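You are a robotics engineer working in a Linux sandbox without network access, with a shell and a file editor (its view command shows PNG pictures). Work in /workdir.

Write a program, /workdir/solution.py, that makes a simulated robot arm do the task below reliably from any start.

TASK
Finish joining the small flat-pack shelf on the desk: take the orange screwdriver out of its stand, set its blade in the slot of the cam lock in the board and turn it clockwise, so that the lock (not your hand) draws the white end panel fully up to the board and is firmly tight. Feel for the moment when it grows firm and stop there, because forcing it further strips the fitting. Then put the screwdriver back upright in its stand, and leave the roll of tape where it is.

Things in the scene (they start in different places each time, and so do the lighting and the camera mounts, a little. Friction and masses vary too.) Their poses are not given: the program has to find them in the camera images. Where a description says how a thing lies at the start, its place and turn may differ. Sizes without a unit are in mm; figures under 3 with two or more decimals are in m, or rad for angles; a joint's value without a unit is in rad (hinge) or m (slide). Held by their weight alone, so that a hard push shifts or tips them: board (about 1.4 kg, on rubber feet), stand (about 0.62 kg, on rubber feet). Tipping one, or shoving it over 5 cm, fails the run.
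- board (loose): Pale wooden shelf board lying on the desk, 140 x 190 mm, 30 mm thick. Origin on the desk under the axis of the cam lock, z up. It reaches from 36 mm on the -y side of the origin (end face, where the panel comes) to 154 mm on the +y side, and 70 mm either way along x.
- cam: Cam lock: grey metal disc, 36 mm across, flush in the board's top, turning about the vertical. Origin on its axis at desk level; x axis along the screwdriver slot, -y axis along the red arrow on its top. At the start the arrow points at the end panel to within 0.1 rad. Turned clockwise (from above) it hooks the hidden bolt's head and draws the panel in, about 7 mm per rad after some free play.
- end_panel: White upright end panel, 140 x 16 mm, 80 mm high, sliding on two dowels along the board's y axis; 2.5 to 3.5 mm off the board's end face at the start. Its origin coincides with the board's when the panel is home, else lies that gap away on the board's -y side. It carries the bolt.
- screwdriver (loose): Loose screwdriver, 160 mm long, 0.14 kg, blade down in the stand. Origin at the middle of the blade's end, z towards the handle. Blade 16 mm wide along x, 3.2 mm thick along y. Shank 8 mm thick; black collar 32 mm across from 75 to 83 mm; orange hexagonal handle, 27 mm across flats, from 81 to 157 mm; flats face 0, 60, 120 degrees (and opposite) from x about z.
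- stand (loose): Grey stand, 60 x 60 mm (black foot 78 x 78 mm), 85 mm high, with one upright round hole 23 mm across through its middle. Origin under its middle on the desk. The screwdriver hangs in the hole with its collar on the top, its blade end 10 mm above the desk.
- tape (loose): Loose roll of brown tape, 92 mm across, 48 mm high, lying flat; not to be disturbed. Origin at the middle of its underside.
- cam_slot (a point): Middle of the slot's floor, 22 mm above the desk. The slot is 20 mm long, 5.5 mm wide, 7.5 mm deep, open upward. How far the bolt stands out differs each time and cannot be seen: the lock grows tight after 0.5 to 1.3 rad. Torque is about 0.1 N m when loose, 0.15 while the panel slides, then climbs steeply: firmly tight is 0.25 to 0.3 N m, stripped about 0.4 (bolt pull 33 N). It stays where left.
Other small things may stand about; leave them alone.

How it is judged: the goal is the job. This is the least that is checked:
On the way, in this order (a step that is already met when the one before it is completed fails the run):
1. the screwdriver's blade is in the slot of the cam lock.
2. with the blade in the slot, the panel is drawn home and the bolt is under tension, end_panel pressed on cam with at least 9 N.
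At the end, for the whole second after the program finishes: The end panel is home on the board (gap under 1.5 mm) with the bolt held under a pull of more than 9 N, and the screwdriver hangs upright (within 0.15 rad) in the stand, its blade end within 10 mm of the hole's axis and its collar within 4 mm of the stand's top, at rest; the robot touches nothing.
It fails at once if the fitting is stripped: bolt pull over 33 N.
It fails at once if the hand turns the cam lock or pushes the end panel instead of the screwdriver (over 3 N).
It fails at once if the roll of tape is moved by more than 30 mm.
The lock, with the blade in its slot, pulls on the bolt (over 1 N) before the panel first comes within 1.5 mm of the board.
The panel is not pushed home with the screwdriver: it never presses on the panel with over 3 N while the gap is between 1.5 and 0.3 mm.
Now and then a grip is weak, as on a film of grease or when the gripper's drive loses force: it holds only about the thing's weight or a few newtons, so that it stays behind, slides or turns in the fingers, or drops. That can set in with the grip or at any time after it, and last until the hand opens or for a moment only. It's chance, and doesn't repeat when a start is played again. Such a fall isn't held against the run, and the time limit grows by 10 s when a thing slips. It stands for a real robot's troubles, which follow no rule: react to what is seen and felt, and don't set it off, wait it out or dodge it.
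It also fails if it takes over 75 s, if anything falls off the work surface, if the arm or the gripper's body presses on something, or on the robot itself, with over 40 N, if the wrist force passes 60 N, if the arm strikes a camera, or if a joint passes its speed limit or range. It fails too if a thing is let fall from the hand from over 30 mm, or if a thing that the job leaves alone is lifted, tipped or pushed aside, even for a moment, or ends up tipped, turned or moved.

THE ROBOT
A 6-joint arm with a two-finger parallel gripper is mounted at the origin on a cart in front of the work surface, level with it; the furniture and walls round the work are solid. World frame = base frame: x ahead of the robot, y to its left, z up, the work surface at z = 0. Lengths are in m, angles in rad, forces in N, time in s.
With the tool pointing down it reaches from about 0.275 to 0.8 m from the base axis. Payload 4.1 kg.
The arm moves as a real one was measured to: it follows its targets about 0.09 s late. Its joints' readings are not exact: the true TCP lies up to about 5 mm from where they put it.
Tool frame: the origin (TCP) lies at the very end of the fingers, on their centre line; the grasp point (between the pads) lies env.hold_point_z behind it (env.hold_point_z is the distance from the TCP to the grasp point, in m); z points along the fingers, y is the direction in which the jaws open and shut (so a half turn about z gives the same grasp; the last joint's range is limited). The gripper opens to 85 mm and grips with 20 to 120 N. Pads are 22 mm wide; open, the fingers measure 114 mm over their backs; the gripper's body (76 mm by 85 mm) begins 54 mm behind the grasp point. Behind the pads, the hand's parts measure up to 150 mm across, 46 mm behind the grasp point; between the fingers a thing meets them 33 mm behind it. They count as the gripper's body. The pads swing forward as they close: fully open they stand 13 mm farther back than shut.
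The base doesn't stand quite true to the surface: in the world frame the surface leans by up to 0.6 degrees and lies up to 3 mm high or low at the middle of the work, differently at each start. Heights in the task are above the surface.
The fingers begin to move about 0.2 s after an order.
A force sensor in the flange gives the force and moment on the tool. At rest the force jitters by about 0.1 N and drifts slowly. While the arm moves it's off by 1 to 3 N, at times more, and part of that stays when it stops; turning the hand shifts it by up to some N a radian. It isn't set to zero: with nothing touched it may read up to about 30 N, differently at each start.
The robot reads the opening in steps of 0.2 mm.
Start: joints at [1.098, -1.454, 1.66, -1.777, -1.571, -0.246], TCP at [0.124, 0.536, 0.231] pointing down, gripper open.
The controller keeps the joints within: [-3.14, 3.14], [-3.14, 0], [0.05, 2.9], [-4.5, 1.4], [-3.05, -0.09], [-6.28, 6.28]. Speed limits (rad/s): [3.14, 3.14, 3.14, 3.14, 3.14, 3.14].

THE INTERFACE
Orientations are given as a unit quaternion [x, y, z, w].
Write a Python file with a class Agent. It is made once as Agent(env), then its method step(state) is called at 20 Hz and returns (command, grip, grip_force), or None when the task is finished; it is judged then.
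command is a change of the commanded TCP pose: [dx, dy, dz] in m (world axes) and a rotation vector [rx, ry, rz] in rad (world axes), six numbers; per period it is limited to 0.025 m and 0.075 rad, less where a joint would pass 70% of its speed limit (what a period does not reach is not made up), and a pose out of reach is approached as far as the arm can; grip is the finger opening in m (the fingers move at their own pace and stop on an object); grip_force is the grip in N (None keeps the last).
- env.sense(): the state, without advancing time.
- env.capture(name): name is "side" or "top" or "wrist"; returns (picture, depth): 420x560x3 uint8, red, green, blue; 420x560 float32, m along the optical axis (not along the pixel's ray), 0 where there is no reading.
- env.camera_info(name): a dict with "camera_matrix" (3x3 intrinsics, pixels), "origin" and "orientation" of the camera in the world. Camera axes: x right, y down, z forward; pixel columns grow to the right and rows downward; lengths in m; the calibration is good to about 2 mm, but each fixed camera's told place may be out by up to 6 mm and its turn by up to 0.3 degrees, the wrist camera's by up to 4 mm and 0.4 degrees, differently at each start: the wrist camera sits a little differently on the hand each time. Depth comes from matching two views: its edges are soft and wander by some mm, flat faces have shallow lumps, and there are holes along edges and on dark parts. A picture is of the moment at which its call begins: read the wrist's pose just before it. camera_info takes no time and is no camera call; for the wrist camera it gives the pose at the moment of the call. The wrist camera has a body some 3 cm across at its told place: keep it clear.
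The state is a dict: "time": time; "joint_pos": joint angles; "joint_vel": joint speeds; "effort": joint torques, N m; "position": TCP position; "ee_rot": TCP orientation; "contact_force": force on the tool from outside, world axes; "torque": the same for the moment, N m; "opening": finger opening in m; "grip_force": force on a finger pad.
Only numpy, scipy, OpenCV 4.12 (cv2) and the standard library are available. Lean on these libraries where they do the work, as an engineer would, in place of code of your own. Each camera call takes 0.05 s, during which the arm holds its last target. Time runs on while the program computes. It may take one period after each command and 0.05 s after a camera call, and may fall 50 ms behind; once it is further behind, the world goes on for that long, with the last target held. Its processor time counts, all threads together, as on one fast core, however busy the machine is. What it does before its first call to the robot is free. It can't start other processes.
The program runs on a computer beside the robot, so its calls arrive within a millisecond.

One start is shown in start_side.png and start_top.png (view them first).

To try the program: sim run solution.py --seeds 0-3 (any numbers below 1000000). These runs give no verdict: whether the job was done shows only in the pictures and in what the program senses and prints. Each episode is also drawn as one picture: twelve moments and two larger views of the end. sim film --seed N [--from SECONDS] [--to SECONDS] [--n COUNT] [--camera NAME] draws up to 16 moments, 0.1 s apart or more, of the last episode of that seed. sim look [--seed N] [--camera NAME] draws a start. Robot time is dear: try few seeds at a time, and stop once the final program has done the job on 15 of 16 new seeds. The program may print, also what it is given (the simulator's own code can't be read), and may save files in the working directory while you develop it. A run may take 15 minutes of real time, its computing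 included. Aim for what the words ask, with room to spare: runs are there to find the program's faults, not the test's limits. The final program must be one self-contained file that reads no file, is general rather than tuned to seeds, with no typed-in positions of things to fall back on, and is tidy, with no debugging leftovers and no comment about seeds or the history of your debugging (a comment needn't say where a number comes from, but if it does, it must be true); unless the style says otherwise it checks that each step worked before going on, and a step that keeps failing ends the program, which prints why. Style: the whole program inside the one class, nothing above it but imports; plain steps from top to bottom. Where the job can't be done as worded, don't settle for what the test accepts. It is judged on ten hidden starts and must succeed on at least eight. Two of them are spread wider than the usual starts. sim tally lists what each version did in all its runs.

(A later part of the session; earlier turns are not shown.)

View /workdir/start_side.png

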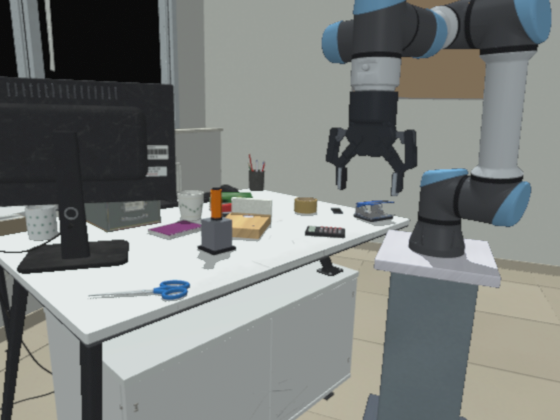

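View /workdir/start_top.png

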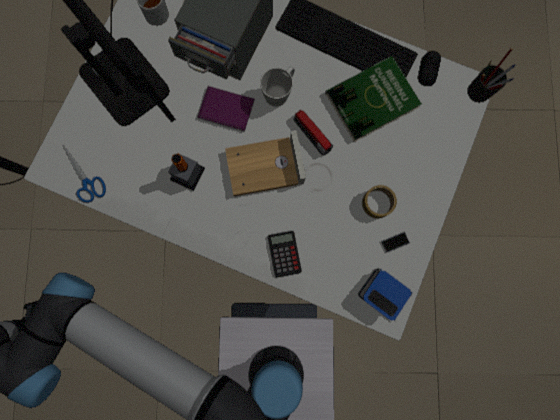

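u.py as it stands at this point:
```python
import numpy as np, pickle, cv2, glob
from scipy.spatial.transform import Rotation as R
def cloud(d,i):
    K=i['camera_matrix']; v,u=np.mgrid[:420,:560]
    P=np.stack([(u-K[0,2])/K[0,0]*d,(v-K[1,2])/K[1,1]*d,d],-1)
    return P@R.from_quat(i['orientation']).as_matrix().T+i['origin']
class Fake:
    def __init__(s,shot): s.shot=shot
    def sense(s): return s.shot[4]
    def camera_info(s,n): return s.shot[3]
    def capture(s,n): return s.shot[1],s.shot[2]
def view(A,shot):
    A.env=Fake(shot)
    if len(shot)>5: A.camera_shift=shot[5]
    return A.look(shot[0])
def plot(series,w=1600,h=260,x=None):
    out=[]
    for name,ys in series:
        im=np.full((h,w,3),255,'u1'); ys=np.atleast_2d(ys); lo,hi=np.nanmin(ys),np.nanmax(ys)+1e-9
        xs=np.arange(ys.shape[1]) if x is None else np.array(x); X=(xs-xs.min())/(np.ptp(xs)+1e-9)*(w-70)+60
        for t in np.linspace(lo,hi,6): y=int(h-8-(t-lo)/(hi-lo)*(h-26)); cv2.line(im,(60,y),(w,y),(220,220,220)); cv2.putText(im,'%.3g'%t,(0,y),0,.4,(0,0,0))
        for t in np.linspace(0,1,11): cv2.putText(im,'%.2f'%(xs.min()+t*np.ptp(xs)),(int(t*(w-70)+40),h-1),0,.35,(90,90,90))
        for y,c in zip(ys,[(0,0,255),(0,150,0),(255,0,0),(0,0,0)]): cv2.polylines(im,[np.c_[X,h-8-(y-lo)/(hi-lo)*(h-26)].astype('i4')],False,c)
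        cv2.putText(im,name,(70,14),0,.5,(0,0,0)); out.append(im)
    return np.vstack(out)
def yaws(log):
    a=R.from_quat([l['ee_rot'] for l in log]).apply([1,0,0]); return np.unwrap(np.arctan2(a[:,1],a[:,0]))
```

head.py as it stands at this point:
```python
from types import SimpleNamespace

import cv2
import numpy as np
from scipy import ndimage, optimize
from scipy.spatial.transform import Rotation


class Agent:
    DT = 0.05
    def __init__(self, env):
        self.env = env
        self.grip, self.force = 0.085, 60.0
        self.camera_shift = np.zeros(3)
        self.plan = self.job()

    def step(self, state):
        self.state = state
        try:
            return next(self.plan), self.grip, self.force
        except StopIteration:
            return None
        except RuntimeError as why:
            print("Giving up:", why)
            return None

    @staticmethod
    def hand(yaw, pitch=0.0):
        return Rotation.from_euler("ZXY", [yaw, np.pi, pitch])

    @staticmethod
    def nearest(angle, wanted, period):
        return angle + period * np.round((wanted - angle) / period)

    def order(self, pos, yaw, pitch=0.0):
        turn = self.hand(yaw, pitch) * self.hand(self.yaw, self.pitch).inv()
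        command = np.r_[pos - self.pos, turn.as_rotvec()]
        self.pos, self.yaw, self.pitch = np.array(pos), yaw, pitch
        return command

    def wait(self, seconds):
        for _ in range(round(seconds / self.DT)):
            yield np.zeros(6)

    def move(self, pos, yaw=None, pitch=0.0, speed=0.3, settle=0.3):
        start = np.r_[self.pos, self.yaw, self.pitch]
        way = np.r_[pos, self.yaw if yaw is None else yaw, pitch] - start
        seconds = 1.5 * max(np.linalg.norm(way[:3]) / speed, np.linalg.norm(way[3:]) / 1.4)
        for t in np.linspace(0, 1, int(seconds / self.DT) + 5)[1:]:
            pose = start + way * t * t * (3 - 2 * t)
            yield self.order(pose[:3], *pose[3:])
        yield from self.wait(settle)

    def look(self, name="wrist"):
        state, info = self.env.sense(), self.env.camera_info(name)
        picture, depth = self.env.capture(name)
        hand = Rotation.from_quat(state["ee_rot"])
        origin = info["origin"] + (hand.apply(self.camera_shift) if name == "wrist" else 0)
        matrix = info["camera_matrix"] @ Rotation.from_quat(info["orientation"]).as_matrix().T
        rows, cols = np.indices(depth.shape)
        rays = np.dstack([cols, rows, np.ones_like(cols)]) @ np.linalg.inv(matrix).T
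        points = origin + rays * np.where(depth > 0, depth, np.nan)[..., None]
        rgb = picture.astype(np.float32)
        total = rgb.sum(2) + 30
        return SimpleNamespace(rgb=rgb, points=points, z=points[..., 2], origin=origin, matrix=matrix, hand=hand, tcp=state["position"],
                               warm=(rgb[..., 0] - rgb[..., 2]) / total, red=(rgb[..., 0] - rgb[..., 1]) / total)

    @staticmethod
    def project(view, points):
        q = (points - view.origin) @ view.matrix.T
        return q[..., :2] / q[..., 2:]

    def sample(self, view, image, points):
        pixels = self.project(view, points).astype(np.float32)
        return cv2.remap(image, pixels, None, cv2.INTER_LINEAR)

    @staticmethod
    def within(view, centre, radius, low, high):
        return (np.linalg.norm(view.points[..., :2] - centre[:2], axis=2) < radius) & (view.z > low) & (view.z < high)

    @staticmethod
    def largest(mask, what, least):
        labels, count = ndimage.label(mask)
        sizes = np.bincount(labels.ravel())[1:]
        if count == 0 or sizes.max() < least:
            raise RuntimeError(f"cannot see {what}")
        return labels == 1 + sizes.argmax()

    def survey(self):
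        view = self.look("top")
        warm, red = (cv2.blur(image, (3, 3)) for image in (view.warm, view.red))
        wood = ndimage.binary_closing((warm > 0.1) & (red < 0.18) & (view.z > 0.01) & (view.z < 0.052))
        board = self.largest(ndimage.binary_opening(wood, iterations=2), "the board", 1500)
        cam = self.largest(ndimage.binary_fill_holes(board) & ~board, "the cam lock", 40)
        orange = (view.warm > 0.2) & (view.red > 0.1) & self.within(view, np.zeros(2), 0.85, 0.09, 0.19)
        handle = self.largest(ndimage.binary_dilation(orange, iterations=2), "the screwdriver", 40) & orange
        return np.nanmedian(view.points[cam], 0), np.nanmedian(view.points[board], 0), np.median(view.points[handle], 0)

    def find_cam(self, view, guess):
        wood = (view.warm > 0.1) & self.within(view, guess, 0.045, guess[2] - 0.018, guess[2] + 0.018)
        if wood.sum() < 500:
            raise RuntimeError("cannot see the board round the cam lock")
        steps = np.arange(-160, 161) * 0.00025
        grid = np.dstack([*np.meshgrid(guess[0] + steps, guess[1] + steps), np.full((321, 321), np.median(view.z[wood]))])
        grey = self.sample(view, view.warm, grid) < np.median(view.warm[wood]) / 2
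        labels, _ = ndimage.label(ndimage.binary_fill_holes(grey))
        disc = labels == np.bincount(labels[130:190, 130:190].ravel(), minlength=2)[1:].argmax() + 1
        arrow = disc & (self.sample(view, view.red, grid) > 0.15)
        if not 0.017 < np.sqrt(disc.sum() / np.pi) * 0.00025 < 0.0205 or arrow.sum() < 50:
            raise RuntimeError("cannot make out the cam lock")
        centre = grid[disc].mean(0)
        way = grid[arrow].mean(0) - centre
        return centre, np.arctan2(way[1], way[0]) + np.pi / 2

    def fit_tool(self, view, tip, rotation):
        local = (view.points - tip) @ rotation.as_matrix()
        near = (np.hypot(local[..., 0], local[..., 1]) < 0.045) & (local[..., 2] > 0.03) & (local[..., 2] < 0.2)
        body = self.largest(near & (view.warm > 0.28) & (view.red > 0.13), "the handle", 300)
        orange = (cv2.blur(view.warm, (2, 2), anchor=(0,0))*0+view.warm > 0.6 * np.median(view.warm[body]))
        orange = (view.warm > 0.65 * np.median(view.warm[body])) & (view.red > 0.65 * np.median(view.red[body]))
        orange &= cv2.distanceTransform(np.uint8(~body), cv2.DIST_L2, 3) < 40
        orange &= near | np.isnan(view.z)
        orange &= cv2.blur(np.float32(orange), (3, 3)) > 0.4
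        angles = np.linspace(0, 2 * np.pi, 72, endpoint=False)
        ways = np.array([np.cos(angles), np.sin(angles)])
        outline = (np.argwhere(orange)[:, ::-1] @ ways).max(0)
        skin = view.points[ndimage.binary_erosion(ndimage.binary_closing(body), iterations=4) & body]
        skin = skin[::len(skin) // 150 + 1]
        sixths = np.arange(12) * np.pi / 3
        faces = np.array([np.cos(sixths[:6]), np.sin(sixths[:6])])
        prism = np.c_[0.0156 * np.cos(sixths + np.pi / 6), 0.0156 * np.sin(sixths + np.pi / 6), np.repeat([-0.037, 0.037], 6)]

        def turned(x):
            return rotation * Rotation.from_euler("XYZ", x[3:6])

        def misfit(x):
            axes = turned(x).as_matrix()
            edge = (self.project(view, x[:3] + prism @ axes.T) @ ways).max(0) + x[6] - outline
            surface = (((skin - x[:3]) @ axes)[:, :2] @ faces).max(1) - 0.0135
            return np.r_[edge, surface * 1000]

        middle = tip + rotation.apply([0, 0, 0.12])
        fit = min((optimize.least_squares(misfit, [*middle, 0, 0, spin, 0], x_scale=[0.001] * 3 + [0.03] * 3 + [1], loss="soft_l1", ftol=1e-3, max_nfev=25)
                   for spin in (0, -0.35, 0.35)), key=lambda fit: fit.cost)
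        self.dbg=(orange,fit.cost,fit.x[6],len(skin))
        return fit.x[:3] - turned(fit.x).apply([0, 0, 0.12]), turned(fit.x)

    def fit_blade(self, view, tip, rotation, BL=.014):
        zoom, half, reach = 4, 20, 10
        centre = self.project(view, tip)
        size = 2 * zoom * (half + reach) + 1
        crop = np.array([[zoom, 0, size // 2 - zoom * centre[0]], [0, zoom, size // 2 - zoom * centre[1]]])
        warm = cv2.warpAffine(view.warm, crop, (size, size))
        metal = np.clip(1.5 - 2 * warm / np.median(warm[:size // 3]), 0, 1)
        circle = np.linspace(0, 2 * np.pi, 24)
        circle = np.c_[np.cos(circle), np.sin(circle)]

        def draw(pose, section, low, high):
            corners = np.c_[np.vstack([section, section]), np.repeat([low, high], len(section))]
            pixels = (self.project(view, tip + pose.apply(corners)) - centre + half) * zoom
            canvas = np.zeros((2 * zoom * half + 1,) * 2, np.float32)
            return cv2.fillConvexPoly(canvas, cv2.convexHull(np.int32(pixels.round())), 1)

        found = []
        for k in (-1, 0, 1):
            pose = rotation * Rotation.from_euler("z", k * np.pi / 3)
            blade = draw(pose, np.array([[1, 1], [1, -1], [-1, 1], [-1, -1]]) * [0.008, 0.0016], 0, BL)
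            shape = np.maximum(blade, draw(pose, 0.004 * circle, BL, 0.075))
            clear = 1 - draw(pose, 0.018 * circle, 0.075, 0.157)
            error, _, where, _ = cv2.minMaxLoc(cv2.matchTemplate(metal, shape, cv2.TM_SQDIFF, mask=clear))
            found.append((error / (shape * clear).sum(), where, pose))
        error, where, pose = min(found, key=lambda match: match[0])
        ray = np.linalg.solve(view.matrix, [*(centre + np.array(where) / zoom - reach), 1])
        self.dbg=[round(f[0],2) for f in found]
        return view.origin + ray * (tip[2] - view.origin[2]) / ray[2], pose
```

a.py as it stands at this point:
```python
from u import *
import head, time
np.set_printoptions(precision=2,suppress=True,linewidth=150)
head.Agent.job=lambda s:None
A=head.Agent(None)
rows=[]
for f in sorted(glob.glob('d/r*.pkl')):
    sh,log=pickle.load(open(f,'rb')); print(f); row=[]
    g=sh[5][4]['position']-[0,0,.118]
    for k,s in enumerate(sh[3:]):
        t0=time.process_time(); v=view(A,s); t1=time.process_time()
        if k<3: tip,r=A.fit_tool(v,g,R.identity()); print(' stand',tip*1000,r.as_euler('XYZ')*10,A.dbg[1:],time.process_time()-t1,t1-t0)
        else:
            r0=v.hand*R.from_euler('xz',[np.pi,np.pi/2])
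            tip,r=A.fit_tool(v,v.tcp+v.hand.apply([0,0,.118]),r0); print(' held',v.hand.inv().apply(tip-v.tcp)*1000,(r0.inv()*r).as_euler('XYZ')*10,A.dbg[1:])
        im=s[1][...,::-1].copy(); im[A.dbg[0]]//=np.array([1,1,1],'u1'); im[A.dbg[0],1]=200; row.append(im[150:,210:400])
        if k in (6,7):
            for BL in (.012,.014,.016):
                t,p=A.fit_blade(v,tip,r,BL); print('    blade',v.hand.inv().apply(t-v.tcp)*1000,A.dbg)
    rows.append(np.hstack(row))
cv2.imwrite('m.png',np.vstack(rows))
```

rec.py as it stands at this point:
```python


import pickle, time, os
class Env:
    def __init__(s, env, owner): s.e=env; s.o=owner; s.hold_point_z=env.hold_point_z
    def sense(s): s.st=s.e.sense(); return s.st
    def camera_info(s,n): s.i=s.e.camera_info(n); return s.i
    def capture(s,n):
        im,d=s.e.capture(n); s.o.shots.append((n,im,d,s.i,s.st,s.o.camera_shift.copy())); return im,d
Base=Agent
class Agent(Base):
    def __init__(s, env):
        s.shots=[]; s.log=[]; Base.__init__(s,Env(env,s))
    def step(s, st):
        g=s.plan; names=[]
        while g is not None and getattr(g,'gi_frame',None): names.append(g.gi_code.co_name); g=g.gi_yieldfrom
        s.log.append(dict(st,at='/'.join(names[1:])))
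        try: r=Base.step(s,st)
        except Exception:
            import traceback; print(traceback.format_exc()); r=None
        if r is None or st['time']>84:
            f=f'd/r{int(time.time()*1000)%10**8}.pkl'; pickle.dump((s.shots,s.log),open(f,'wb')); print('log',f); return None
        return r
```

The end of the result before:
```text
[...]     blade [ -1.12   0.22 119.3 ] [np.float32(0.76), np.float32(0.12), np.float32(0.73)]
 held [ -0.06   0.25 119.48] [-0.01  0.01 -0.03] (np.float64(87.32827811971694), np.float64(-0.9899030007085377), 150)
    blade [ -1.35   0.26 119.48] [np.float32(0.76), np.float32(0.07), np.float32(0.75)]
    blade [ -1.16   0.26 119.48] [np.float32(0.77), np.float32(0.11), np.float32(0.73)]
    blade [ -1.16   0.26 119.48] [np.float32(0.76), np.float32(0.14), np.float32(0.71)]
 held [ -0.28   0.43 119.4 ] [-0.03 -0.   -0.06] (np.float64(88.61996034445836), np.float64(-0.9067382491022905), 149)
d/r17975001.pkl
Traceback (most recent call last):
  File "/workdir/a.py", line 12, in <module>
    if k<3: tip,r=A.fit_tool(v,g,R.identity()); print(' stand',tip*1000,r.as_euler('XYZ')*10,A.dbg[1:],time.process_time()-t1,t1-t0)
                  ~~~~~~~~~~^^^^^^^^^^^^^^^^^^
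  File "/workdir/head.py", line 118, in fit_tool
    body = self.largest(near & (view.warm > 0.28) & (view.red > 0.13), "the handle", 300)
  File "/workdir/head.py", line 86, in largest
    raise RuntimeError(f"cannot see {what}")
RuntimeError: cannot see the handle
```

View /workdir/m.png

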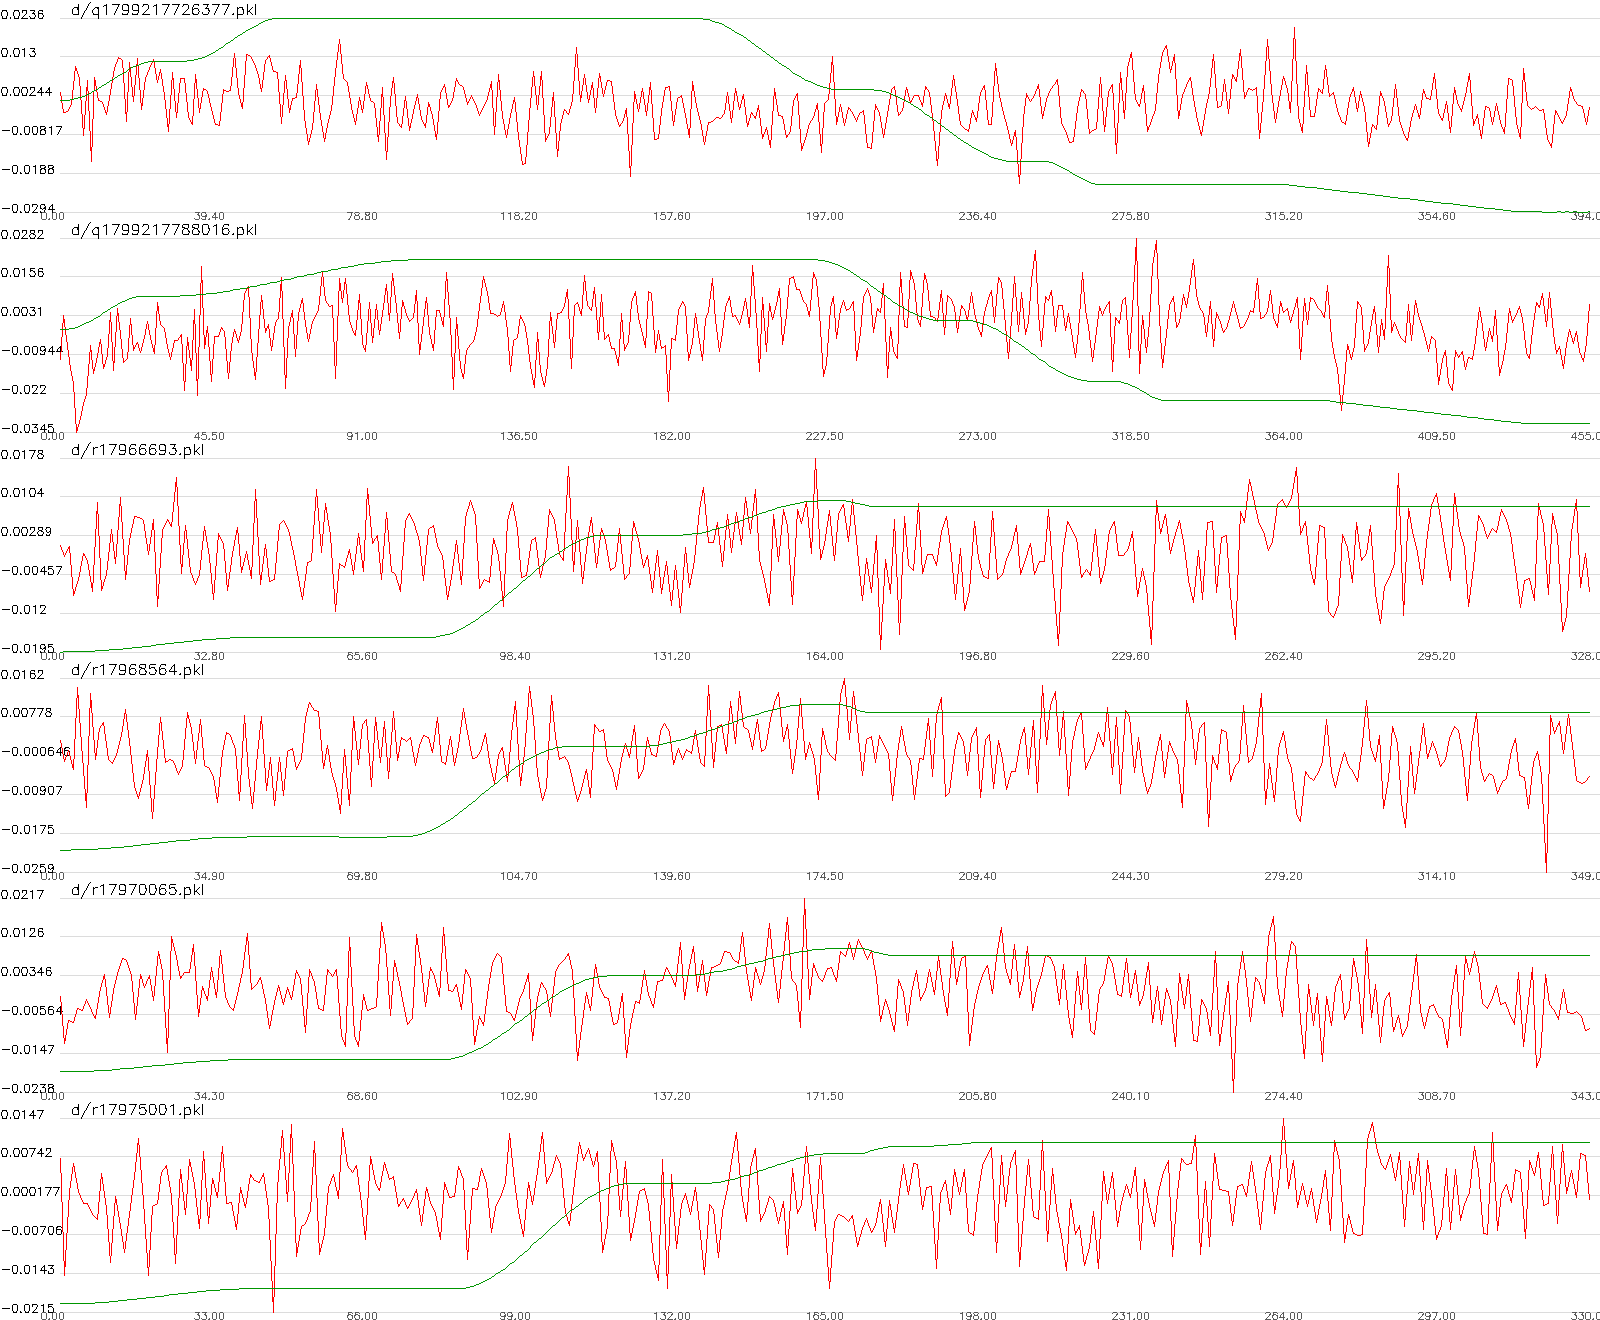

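```bash
cd /workdir; cat > b.py <<'E'
from u import *
import head
head.Agent.job=lambda s:None
A=head.Agent(None); rows=[]
for f in sorted(glob.glob('d/r*.pkl'))[2:]:
    sh,log=pickle.load(open(f,'rb')); v=view(A,sh[3])
    g=lambda x:cv2.cvtColor(np.clip(x*500+30,0,255).astype('u1'),8)
    rows.append(np.hstack([sh[3][1][...,::-1],g(v.warm),g(v.red)]))
    k=A.within(v,sh[5][4]['position'],.03,.1,.16); print(np.median(v.rgb[k],0),np.percentile(v.warm[k],[10,50,90]),np.percentile(v.red[k],[10,50,90]))
    v=view(A,sh[0]); k=A.within(v,sh[5][4]['position'],.03,.1,.18); print(np.percentile(v.warm[k],[10,50,90]),np.percentile(v.red[k],[10,50,90]))
cv2.imwrite('m.png',np.vstack(rows))
E
python3 b.py
```

View /workdir/m.png

```text
[84. 48. 28.] [0.24493617 0.2923077  0.34065935] [0.15915805 0.18817204 0.21022727]
[0.09375    0.42982456 0.52941179] [0.0546875  0.24786325 0.35294119]
[70. 42. 29.] [0.18947369 0.23863636 0.28749999] [0.13333334 0.16352202 0.18857142]
[-0.05062013  0.20530379  0.48229946] [-0.02110922  0.10072464  0.2915909 ]
```

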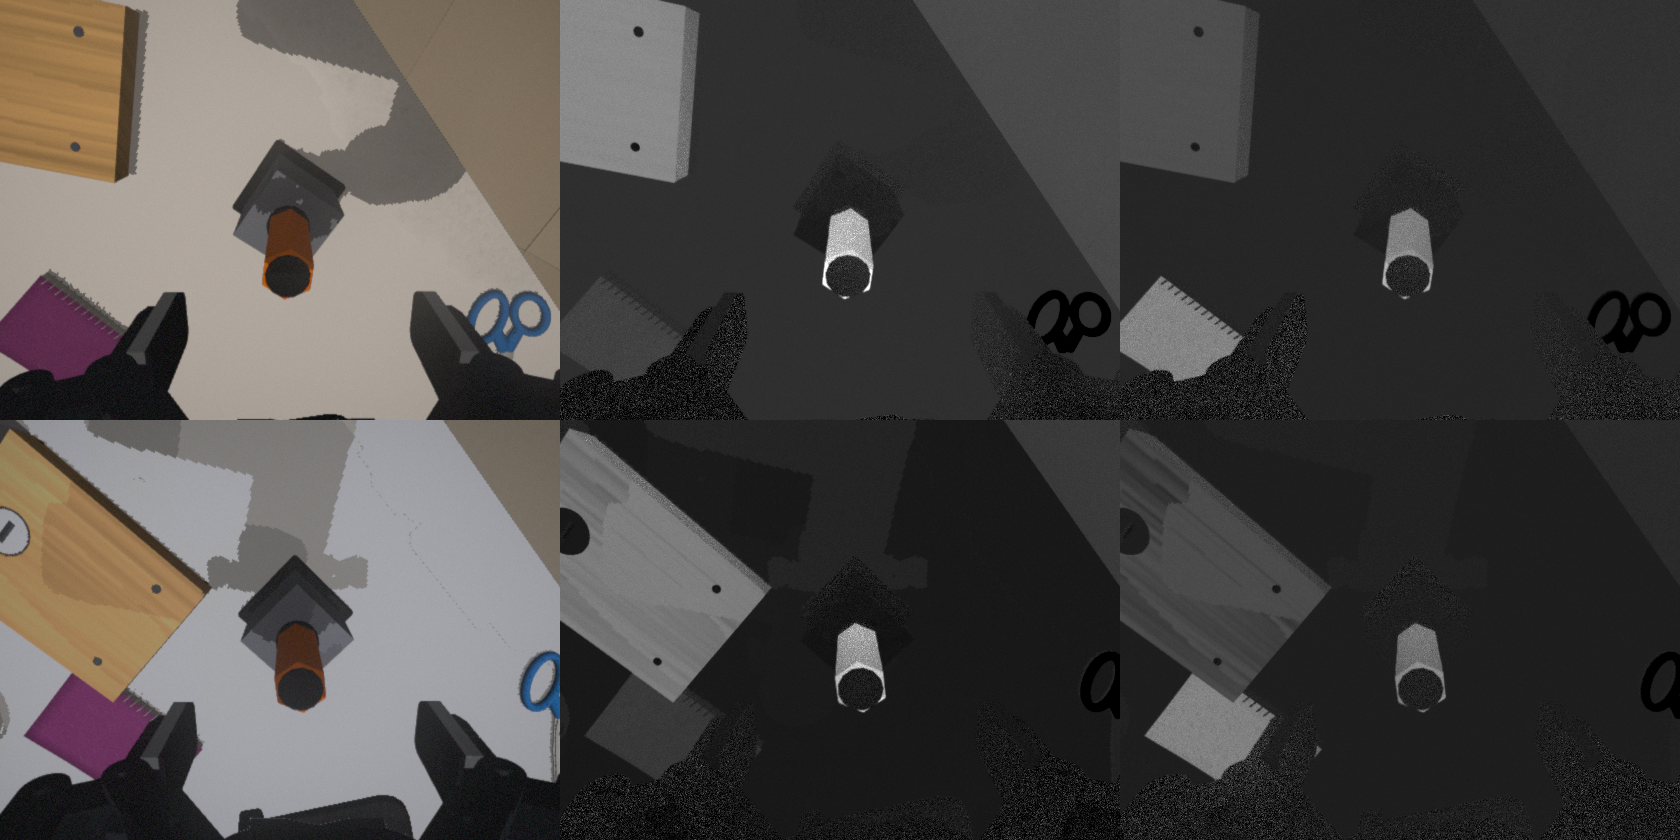

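```bash
cd /workdir; python3 - <<'E'
s=open('head.py').read()
a=s.index('        body = self.largest(near &'); b=s.index('        angles = np.linspace(0, 2 * np.pi, 72',a)
s=s[:a]+'''        body = self.largest(near & view.orange, "the handle", 300)
        orange = view.orange & (near | np.isnan(view.z)) & (cv2.distanceTransform(np.uint8(~body), cv2.DIST_L2, 3) < 40)
        orange &= view.warm > 0.5 * np.median(view.warm[body])
        orange &= cv2.blur(np.float32(orange), (3, 3)) > 0.4
'''+s[b:]
s=s.replace('''        skin = view.points[ndimage.binary_erosion(ndimage.binary_closing(body), iterations=4) & body]
''','''        skin = view.points[body & (cv2.blur(np.float32(orange), (11, 11)) > 0.95)]
''')
a=s.index('        rgb = picture.astype'); b=s.index('    @staticmethod',a)
s=s[:a]+'''        r, g, b = cv2.split(cv2.GaussianBlur(np.float32(picture), (3, 3), 0.6))
        total = r + g + b + 30
        warm, red = (r - b) / total, (r - g) / total
        orange = (warm > 0.14) & (red < 0.85 * warm) & ((red > 0.55 * warm) | (warm > 0.35))
        return SimpleNamespace(points=points, z=points[..., 2], origin=origin, matrix=matrix, hand=hand, tcp=state["position"],
                               warm=warm, red=red, orange=orange, light=np.log(total))

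'''+s[b:]
s=s.replace('BL=.014','BL=.013')
open('head.py','w').write(s)
E
sed -i 's/(.012,.014,.016)/(.013,)/' a.py; OMP_NUM_THREADS=1 python3 a.py | sed 's/np.float[0-9]*//g'
```

View /workdir/m.png

```text
d/r17966693.pkl
 stand [543.06 322.27  13.53] [ 0.12 -0.15 -0.78] ((14.393521533060103), (-0.4547457069348219), 148) 0.10606947400000011 0.166751863
 stand [542.64 322.4   13.24] [ 0.12 -0.13 -0.86] ((13.052629136499057), (-0.4816510839463516), 142) 0.0884217089999999 0.10413058200000003
 stand [541.57 321.58  13.18] [ 0.09 -0.06 -0.87] ((71.48012246762279), (-1.0136232171209658), 149) 0.10041202500000002 0.025733948000000062
 held [ -2.74   0.53 119.22] [-0.21 -0.06 -0.03] ((83.45271007081489), (-0.3372476098291567), 147)
 held [ -2.12   0.46 119.23] [-0.16 -0.05 -0.06] ((78.640344708409), (-0.34910898123770967), 147)
 held [ -2.22   0.63 119.22] [-0.16 -0.06 -0.07] ((80.77056730012653), (-0.4609172121394709), 146)
 held [ -2.42   0.93 119.49] [-0.17 -0.08 -0.02] ((80.23456103489887), (-0.20826474685490837), 147)
    blade [ -3.35   0.76 119.49] [(0.05), (0.65), (0.59)]
 held [ -2.57   0.71 119.47] [-0.18 -0.07 -0.07] ((77.20800386550523), (-0.16693788074938312), 147)
    blade [ -3.32   0.72 119.47] [(0.06), (0.66), (0.59)]
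 held [ -2.5    0.68 119.46] [-0.19 -0.07 -0.  ] ((80.28481673454588), (-0.13050293196131818), 147)
d/r17968564.pkl
 stand [468.8  433.76   9.78] [ 0.05 -0.29  0.6 ] ((50.91543819981985), (-0.5972372274506329), 140) 0.10439871999999983 0.07159241700000019
 stand [467.6  433.16  11.08] [ 0.03 -0.2   0.79] ((12.512814947394231), (-0.6745462595316055), 138) 0.09646689599999991 0.024923092000000313
 stand [467.34 433.49  11.61] [ 0.05 -0.23  0.82] ((79.45111919466471), (-0.6417019316555188), 148) 0.11234785499999989 0.02474926600000016
 held [ -2.68  -0.71 118.36] [-0.21  0.09 -0.01] ((91.82420691948774), (-0.09964940028790864), 146)
 held [ -2.96  -0.66 118.41] [-0.23  0.09  0.06] ((90.56329661228972), (-0.060760622452319675), 149)
 held [ -2.62  -0.85 118.46] [-0.2   0.1   0.03] ((92.37395104183028), (-0.11591172658088783), 149)
 held [ -2.87  -0.42 118.44] [-0.23  0.08  0.03] ((91.94855225587548), (0.062481846842114074), 150)
    blade [ -3.24  -0.42 118.44] [(0.98), (0.03), (0.92)]
 held [ -2.88  -0.37 118.36] [-0.23  0.07  0.08] ((92.05360124710353), (0.013640415435876286), 146)
    blade [ -3.06  -0.54 118.36] [(0.97), (0.04), (0.94)]
 held [ -3.01  -0.41 118.39] [-0.24  0.07  0.06] ((92.61916927183645), (0.033977989666650374), 150)
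d/r17970065.pkl
 stand [509.04 280.94  12.22] [ 0.04 -0.07 -1.27] ((13.704294447302129), (-0.2817914533050022), 138) 0.06788021299999958 0.052604837000000515
 stand [508.89 280.45  11.81] [ 0.   -0.06 -1.41] ((18.1887291311251), (-0.5455130877723572), 145) 0.07387091200000029 0.024042577000000342
 stand [507.62 280.19  11.68] [-0.01 -0.   -1.21] ((75.54535294127784), (-1.0324900080749586), 148) 0.07038599499999965 0.020757690000000828
 held [ -0.43   0.14 119.27] [-0.05  0.02 -0.03] ((89.56744772976677), (-0.478135101126667), 149)
 held [ -0.64  -0.14 119.29] [-0.05  0.04  0.06] ((88.00168432719414), (-0.6023668866706552), 148)
 held [ -0.94  -0.07 119.07] [-0.08  0.04  0.01] ((88.89883751007507), (-0.7493572683342777), 148)
 held [ -0.54   0.1  119.41] [-0.05  0.02 -0.  ] ((85.23420236583048), (-0.4038053259190945), 149)
    blade [ -1.28   0.28 119.41] [(0.73), (0.1), (0.72)]
 held [ -0.31   0.06 119.29] [-0.03  0.02  0.08] ((94.6218395903248), (-0.6180375769244598), 149)
    blade [ -1.23   0.24 119.29] [(0.73), (0.11), (0.73)]
 held [ -0.31   0.22 119.36] [-0.04  0.01  0.08] ((92.39858549740644), (-0.47992977544684795), 149)
d/r17975001.pkl
 stand [564.05 271.7   10.23] [-0.03 -0.04  0.49] ((13.097700675554723), (-0.7341236275161392), 145) 0.07400159500000036 0.0185793529999998
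 stand [563.84 272.14  10.1 ] [ 0.01 -0.05  0.37] ((14.222496901094948), (-0.8475774154083008), 139) 0.06610047199999958 0.01755348000000012
 stand [563.8  272.18  10.28] [ 0.02 -0.09  0.54] ((74.27568874721433), (-0.7296619124771435), 146) 0.09150849699999952 0.017886923999999915
 held [ -3.89   0.35 119.39] [-0.1   0.   -0.53] ((78.59882403042967), (-0.6734515065619481), 150)
 held [ -4.4    0.36 119.03] [-0.13  0.01 -0.45] ((74.56485033676829), (-0.4103129192332069), 149)
 held [ -3.93   0.1  118.82] [-0.1   0.03 -0.51] ((80.38494077160604), (-0.7636116880902497), 149)
 held [ -4.25  -0.02 119.58] [-0.12  0.03 -0.56] ((76.73466930888632), (-0.4120473923035577), 149)
    blade [ -5.18   0.52 119.58] [(0.09), (0.68), (0.62)]
 held [ -4.18  -0.32 119.3 ] [-0.11  0.05 -0.56] ((82.93299118724772), (-0.41854109338345097), 150)
    blade [ -4.54   0.39 119.3 ] [(0.06), (0.66), (0.59)]
 held [ -3.62   0.43 119.46] [-0.08 -0.   -0.5 ] ((76.22246247560692), (-0.5329205351791114), 150)
```

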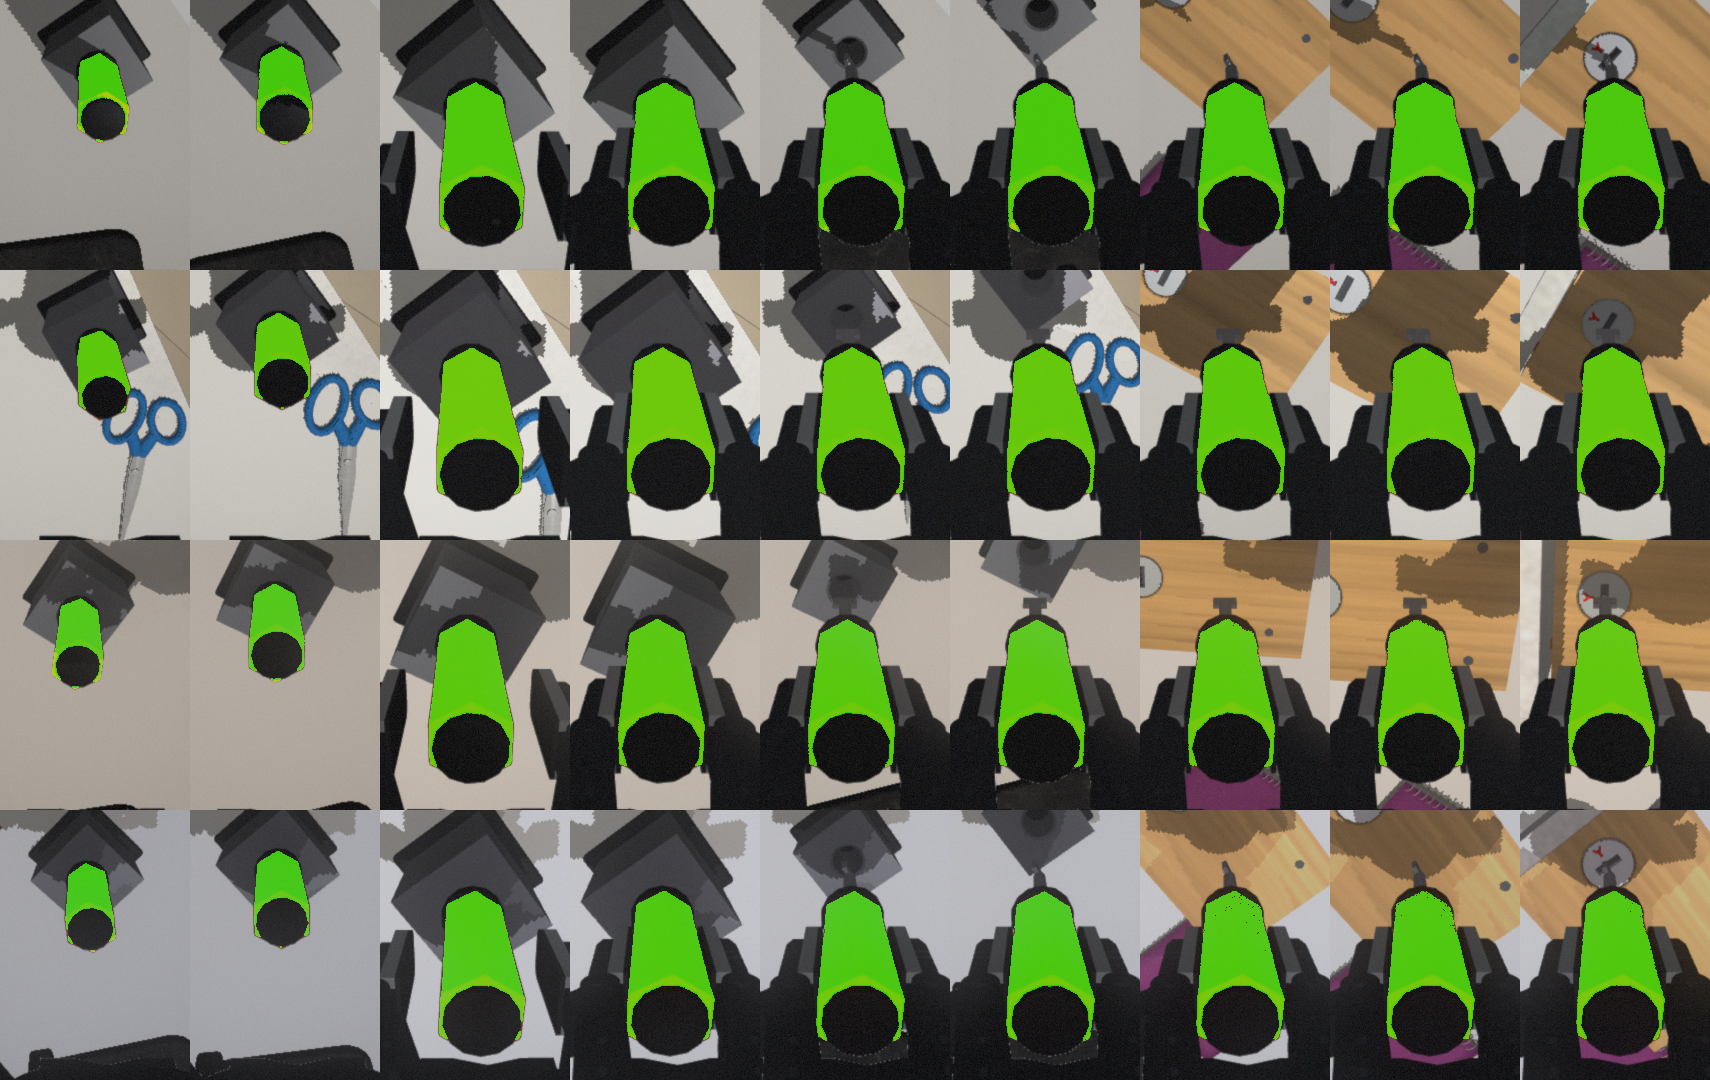

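```bash
cd /workdir; mkdir -p old; mv d/* old/; cat > solution.py <<'E'
from types import SimpleNamespace

import cv2
import numpy as np
from scipy import ndimage, optimize
from scipy.spatial.transform import Rotation


class Agent:
    """Tightens the shelf's cam lock with the screwdriver; job() lists the steps."""

    DT = 0.05
    UP = np.array([0.0, 0.0, 1.0])
    TIGHT = 0.27
    REACH = 0.118

    class Slip(Exception):
        """The screwdriver is not where it should be in the hand."""

    def __init__(self, env):
        self.env = env
        self.grip, self.force = 0.085, 80.0
        self.camera_shift = np.zeros(3)
        self.free_readings = []
        self.tip = np.zeros(3)
        self.plan = self.job()

    def step(self, state):
        self.state = state
        try:
            return next(self.plan), self.grip, self.force
        except StopIteration:
            return None
        except (RuntimeError, self.Slip) as why:
            print("Giving up:", why)
            return None

    def job(self):
        self.pos = self.state["position"].copy()
        self.yaw, self.pitch = self.heading(Rotation.from_quat(self.state["ee_rot"]), 0), 0.0
        self.survey()
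        yield from self.study_cam()
        yield from self.take_tool()
        yield from self.aim_blade()
        yield from self.insert_blade()
        yield from self.tighten()
        yield from self.put_back()

    def survey(self):
        view = self.look("top")
        wood = ndimage.binary_closing((view.warm > 0.1) & (view.red < 0.18) & (view.z > 0.01) & (view.z < 0.052))
        board = self.largest(ndimage.binary_opening(wood, iterations=2), "the board", 1500)
        cam = self.largest(ndimage.binary_fill_holes(board) & ~board, "the cam lock", 40)
        orange = view.orange & self.within(view, np.zeros(2), 0.85, 0.09, 0.19)
        handle = self.largest(ndimage.binary_dilation(orange, iterations=2), "the screwdriver", 40) & orange
        self.cam = np.nanmedian(view.points[cam], 0)
        self.hole = np.r_[np.median(view.points[handle], 0)[:2], 0.085]

    def study_cam(self):
        yield from self.move([*self.cam[:2], 0.24], 0.0, speed=0.45, settle=0)
        sights = []
        for yaw in (0.0, np.pi):
            yield from self.move(self.cam + 0.15 * self.UP, yaw)
            view = self.look()
            sights.append(self.find_cam(view)[0])
        self.cam = np.mean(sights, 0)
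        self.camera_shift[:2] = view.hand.inv().apply(self.cam - sights[1])[:2]
        self.board_yaw = self.find_cam(self.look())[1]
        print('cam',self.cam,self.board_yaw,self.camera_shift)

    def take_tool(self):
        home = np.arctan2(self.hole[1], self.hole[0]) + np.pi
        yield from self.move([*self.pos[:2], 0.21], settle=0)
        yield from self.move(self.hole + 0.125 * self.UP, home)
        view = self.look()
        tip, rotation = self.fit_tool(view, self.hole - 0.075 * self.UP, Rotation.identity())
        top = np.median(view.z[self.within(view, tip, 0.045, 0.073, 0.097)])
        self.hole = np.r_[(tip + rotation.apply([0, 0, 0.075]))[:2], top]
        hold = np.r_[(tip + rotation.apply([0, 0, 0.13]))[:2], top - 0.075 + self.REACH]
        yaw = self.nearest(self.heading(rotation, 0) + np.pi / 2, home, np.pi / 3)
        self.grip = 0.055
        yield from self.move(hold + 0.07 * self.UP, yaw, settle=0)
        yield from self.move(hold, speed=0.15, settle=0.1)
        self.grip = 0.0
        yield from self.wait(0.7)
        self.tip, self.mount = np.array([0, 0, self.REACH]), Rotation.from_euler("xz", [np.pi, np.pi / 2])
        view = self.look()
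        self.locate_tool(view)
        print('hole',self.hole,view.tcp+view.hand.apply(self.tip+self.mount.apply([0,0,.075])))
        self.home_yaw = yaw
        yield from self.move(self.pos + 0.1 * self.UP, speed=0.15, settle=0.15)
        self.locate_tool(self.look())

    def locate_tool(self, view):
        tip, rotation = self.fit_tool(view, view.tcp + view.hand.apply(self.tip), view.hand * self.mount)
        old = self.tip
        self.tip, self.mount = view.hand.inv().apply(tip - view.tcp), view.hand.inv() * rotation
        print('  tool',round(self.state['time'],2),(self.tip*1000).round(1),self.state['opening'],self.state['grip_force'])
        return tip, rotation

    def aim_blade(self):
        beside = self.cam + Rotation.from_euler("z", self.board_yaw).apply([0, 0.055, 0])
        yield from self.move_tip([*beside[:2], 0.11], self.board_yaw + np.pi, settle=0)
        yield from self.move_tip(beside + 0.015 * self.UP, speed=0.2)
        view = self.look()
        self.cam, self.slot_yaw = self.find_cam(view)
        tip, rotation = self.fit_blade(view, *self.locate_tool(view))
        self.tip, self.mount = view.hand.inv().apply(tip - view.tcp), view.hand.inv() * rotation
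        yaw = self.nearest(self.yaw + self.slot_yaw - self.heading(rotation, 0), 2.9, np.pi)
        print('aim',self.cam,self.slot_yaw,self.tip,yaw)
        yield from self.move_tip(self.cam + 0.01 * self.UP, yaw, settle=0)

    def insert_blade(self):
        yield from self.move_tip(self.cam + 0.002 * self.UP, speed=0.05)
        yield from self.tare()
        self.look()
        yield from self.lower(0.013, 0.006)
        yield from self.wait(.2)
        depth = self.cam[2] - self.pos[2] + self.tip[2]
        print('depth', depth, self.wrench())
        if depth < 0.005:
            raise RuntimeError("missed")
        yield from self.move(self.pos + 0.0012 * self.UP)
        self.locate_tool(self.look())

    def tighten(self):
        start, torques = self.yaw, [0, 0]
        point = self.pos + self.hand(self.yaw).apply(self.tip)
        while np.mean(torques[-2:]) < self.TIGHT:
            if start - self.yaw > 1.7:
                raise RuntimeError("not tight")
            wrench = self.wrench()
            torques.append(wrench[5] - np.cross(self.hand(self.yaw).apply(self.tip), wrench[:3])[2])
            point[:2] += np.clip(0.00002 * (wrench[:2] - np.clip(wrench[:2], -1, 1)), -0.0002, 0.0002)
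            yaw = self.yaw - (0.2 if np.mean(torques[-2:]) < 0.18 else 0.05) * self.DT
            self.trace = wrench, torques[-1], point.copy()
            yield self.order(point - self.hand(yaw).apply(self.tip), yaw)
        print('turned', start - self.yaw, torques[-1])
        yield from self.wait(0.3)
        print('held', self.wrench())
        self.locate_tool(self.look())
        yield from self.move_tip(point, self.yaw + 0.08)
        print('eased', self.wrench())
        yield from self.move(self.pos + 0.015 * self.UP, speed=0.04, settle=0)
        yield from self.move_tip([*self.cam[:2], 0.11], speed=0.2, settle=0.2)
        self.locate_tool(self.look())

    def put_back(self):
        yield from self.move_tip(self.hole + 0.025 * self.UP, self.home_yaw)
        self.locate_tool(self.look())
        yield from self.move_tip(self.hole + 0.004 * self.UP)
        yield from self.tare()
        print((yield from self.lower(0.012, 0.015)),(yield from self.lower(0.06, 0.06)),(yield from self.lower(0.012, 0.008)))
        print('seat',self.hole[2]-self.pos[2]+self.tip[2], self.wrench())
        self.grip = 0.055
        yield from self.wait(0.6)
        yield from self.move(self.hole + 0.125 * self.UP, speed=0.15)
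        tip, rotation = self.fit_tool(self.look(), self.hole - 0.075 * self.UP, Rotation.identity())
        print('end',tip-self.hole,rotation.apply(self.UP))

    # Moving and feeling

    @staticmethod
    def hand(yaw, pitch=0.0):
        return Rotation.from_euler("ZXY", [yaw, np.pi, pitch])

    @staticmethod
    def heading(rotation, axis):
        x, y, _ = rotation.as_matrix()[:, axis]
        return np.arctan2(y, x)

    @staticmethod
    def nearest(angle, wanted, period):
        return angle + period * np.round((wanted - angle) / period)

    def order(self, pos, yaw, pitch=0.0):
        turn = self.hand(yaw, pitch) * self.hand(self.yaw, self.pitch).inv()
        command = np.r_[pos - self.pos, turn.as_rotvec()]
        self.pos, self.yaw, self.pitch = np.array(pos), yaw, pitch
        return command

    def wait(self, seconds):
        for _ in range(round(seconds / self.DT)):
            yield np.zeros(6)

    def move(self, pos, yaw=None, pitch=0.0, speed=0.35, settle=0.3):
        start = np.r_[self.pos, self.yaw, self.pitch]
        way = np.r_[pos, self.yaw if yaw is None else yaw, pitch] - start
        seconds = 1.5 * max(np.linalg.norm(way[:3]) / speed, np.linalg.norm(way[3:]) / 1.4)
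        for t in np.linspace(0, 1, int(seconds / self.DT) + 5)[1:]:
            pose = start + way * t * t * (3 - 2 * t)
            if abs(way[3]) > 0.3 and not pose[4]:
                self.free_readings.append(self.reading())
            yield self.order(pose[:3], *pose[3:])
        yield from self.wait(settle)

    def move_tip(self, point, yaw=None, **pace):
        yaw = self.yaw if yaw is None else yaw
        yield from self.move(point - self.hand(yaw).apply(self.tip), yaw, **pace)

    def reading(self):
        yaw = self.heading(Rotation.from_quat(self.state["ee_rot"]), 0)
        return np.r_[1, np.cos(yaw), np.sin(yaw), self.state["contact_force"], self.state["torque"]]

    def tare(self):
        data = np.array(self.free_readings)
        self.zero = np.linalg.lstsq(data[:, :3], data[:, 3:], rcond=None)[0]
        offsets = []
        for _ in range(5):
            offsets.append(self.wrench())
            yield np.zeros(6)
        print('  tare',np.mean(offsets, 0).round(3))
        self.zero[0] += np.mean(offsets, 0)

    def wrench(self):
        reading = self.reading()
        return reading[3:] - reading[:3] @ self.zero

    def lower(self, distance, speed):
        steps = round(distance / speed / self.DT)
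        for _ in range(steps):
            if self.wrench()[2] > 3:
                return False
            yield self.order(self.pos - distance / steps * self.UP, self.yaw, self.pitch)
        return True

    # Seeing

E
python3 - <<'E'
s=open('head.py').read()
a=s.index('    def look'); s=s[a:]
s=s[:s.index('    def survey')]+s[s.index('    def find_cam'):]
s=s.replace('def find_cam(self, view, guess):\n','def find_cam(self, view):\n        guess = self.cam\n').replace('0.55 * warm','0.53 * warm')
s=s.replace('''        return centre, np.arctan2(way[1], way[0]) + np.pi / 2
''','''        angles = np.arctan2(way[1], way[0]) + np.pi / 2 + np.arange(-0.2, 0.2, 0.005)
        along, across = np.meshgrid(np.linspace(-0.009, 0.009, 37), [-0.0036, -0.0019, 0.0036, 0.0019])
        sides = np.c_[along.ravel(), across.ravel(), np.zeros(along.size)]
        spots = centre + sides @ Rotation.from_euler("z", -angles).as_matrix()
        light = self.sample(view, view.light, spots).reshape(-1, 4, 37)
        contrast = np.clip(light[:, ::2] - light[:, 1::2], -1, 0.6).mean((1, 2))
        return centre, np.average(angles, weights=np.clip(contrast - 0.8 * contrast.max(), 1e-9, None))
''')
open('solution.py','a').write(s)
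s=open('rec.py').read().replace("at='/'.join(names[1:])","at='/'.join(names[1:]),trace=getattr(s,'trace',None)")
open('rec.py','w').write(s)
E
cat > pl.py <<'E'
from u import *
import sys
S=[]
for f in sys.argv[1:]:
    sh,log=pickle.load(open(f,'rb')); L=[l for l in log if l['at']=='tighten' and l['trace'] is not None]
    if len(L)<3: continue
    y=yaws(L); W=np.array([l['trace'][0] for l in L]); p=np.array([l['trace'][2] for l in L]); p=(p-p[0])*1000
    S.append(np.hstack([plot([(f,[W[:,5],[l['trace'][1] for l in L]])],x=y[0]-y,w=900,h=300),plot([('F',W[:,:3].T)],x=y[0]-y,w=500,h=300),plot([('p',p[:,:2].T)],x=y[0]-y,w=400,h=300)]))
cv2.imwrite('m.png',np.vstack(S))
E
cat solution.py rec.py > dev.py; sim run dev.py --seeds 4-6; python3 pl.py d/r*
```

View /workdir/m.png

```text
seed 4: ran (44.55 s)
  peaks (forces smoothed over 0.04 s; joint_speed as a share of its limit): {'wrist_N': 6.44, 'joint_speed': 0.42}
  printed:
    cam [0.59851025 0.02183183 0.03198628] -0.32231450412038876 [-4.70915412e-04  5.21928337e-05  0.00000000e+00]
      tool 11.3 [-1.000e+00  1.000e-01  1.196e+02] 0.026128 78.49975735880435
    hole [0.56386372 0.27187782 0.08698641] [0.56349888 0.27225095 0.08556966]
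      tool 12.7 [-8.000e-01  1.000e-01  1.191e+02] 0.026128 78.53029475547373
      tool 14.8 [ -0.9   0.2 119.5] 0.026128 78.5401755105704
    aim [0.5987093  0.02246774 0.03211892] -0.32861768964910426 [-0.00109123  0.00017506  0.11945811] 2.2820866952097503
      tare [-7.900e-02 -1.660e-01 -1.002e+00 -1.500e-02 -9.000e-03 -1.000e-03]
    depth 0.009790697674418272 [-1.82474361e+00 -7.60318796e-01  6.91136870e+00 -1.23335549e-01
      7.31034893e-01  1.34706765e-03]
      tool 19.25 [ -0.8   0.2 119.5] 0.026128 78.563137287274
    turned 1.174999999999985 0.2752044594215838
    held [-0.45748375 -0.00566246 -0.45293805  0.19026794  0.17915805  0.28399812]
      tool 32.15 [-8.000e-01  1.000e-01  1.196e+02] 0.026128 78.788026208058
    eased [-0.09707745  0.33780769 -1.27801953  0.1709851   0.07985142  0.05575029]
      tool 34.4 [ -0.8  -0.2 119.4] 0.026128 79.36620438471437
      tool 37.6 [ -0.8   0.2 119.1] 0.026128 79.4761773571372
      tare [-0.094 -0.203 -0.501 -0.015  0.005 -0.001]
    True True False
    seat 0.0764000000000003 [-0.72619594  0.09348899  4.8612394  -0.10531638  0.16423145 -0.00717192]
    end [-0.00021965 -0.00074042 -0.07743166] [-0.00376902  0.00322648  0.99998769]
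    log d/r18340121.pkl
seed 5: ran (14.92 s, 0.07 s of it while the program computed)
  peaks (forces smoothed over 0.04 s; joint_speed as a share of its limit): {'wrist_N': 1.5, 'joint_speed': 0.42}
  printed:
    cam [0.5133888  0.01461531 0.03058072] -0.12304398491772431 [-0.00285892 -0.00120188  0.        ]
      tool 12.1 [-83.6 -36.8  59.5] 0.0 0.23507051831984427
    hole [ 0.52745007 -0.37514506  0.08254663] [ 0.55357697 -0.40263943  0.11732251]
    Giving up: cannot see the handle
    log d/r18248581.pkl
seed 6: ran (20.17 s, 0.12 s of it while the program computed)
  peaks (forces smoothed over 0.04 s; joint_speed as a share of its limit): {'wrist_N': 3.46, 'joint_speed': 0.42}
  printed:
    cam [0.5436958  0.02214804 0.03613355] -0.02652083416487109 [ 0.00065388 -0.00101062  0.        ]
      tool 11.31 [  0.5  -0.2 118.4] 0.026128 78.29903984908015
    hole [ 0.53264443 -0.20449935  0.09112198] [ 0.53253253 -0.20412864  0.09093744]
      tool 12.71 [  0.9  -0.  118.3] 0.026128 78.54019404854625
      tool 15.06 [  0.6  -0.3 118.7] 0.026128 78.5419216932496
    aim [0.54373741 0.02269763 0.03641553] -0.013630633753176281 [-5.01692818e-04  4.13290275e-05  1.18684405e-01] 1.5525352311688485
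      tare [ 0.056 -0.111 -0.996 -0.019 -0.027 -0.005]
    depth 0.0019302325581394414 [-0.16643035 -1.05471357  0.28601019 -0.34159987 -0.00426701  0.00338917]
    Giving up: missed
    log d/r18268270.pkl
seed 4 drawn, picture: /workdir/pics/film_12_4.png
seed 5 drawn, picture: /workdir/pics/film_12_5.png
seed 6 drawn, picture: /workdir/pics/film_12_6.png
3 run
```

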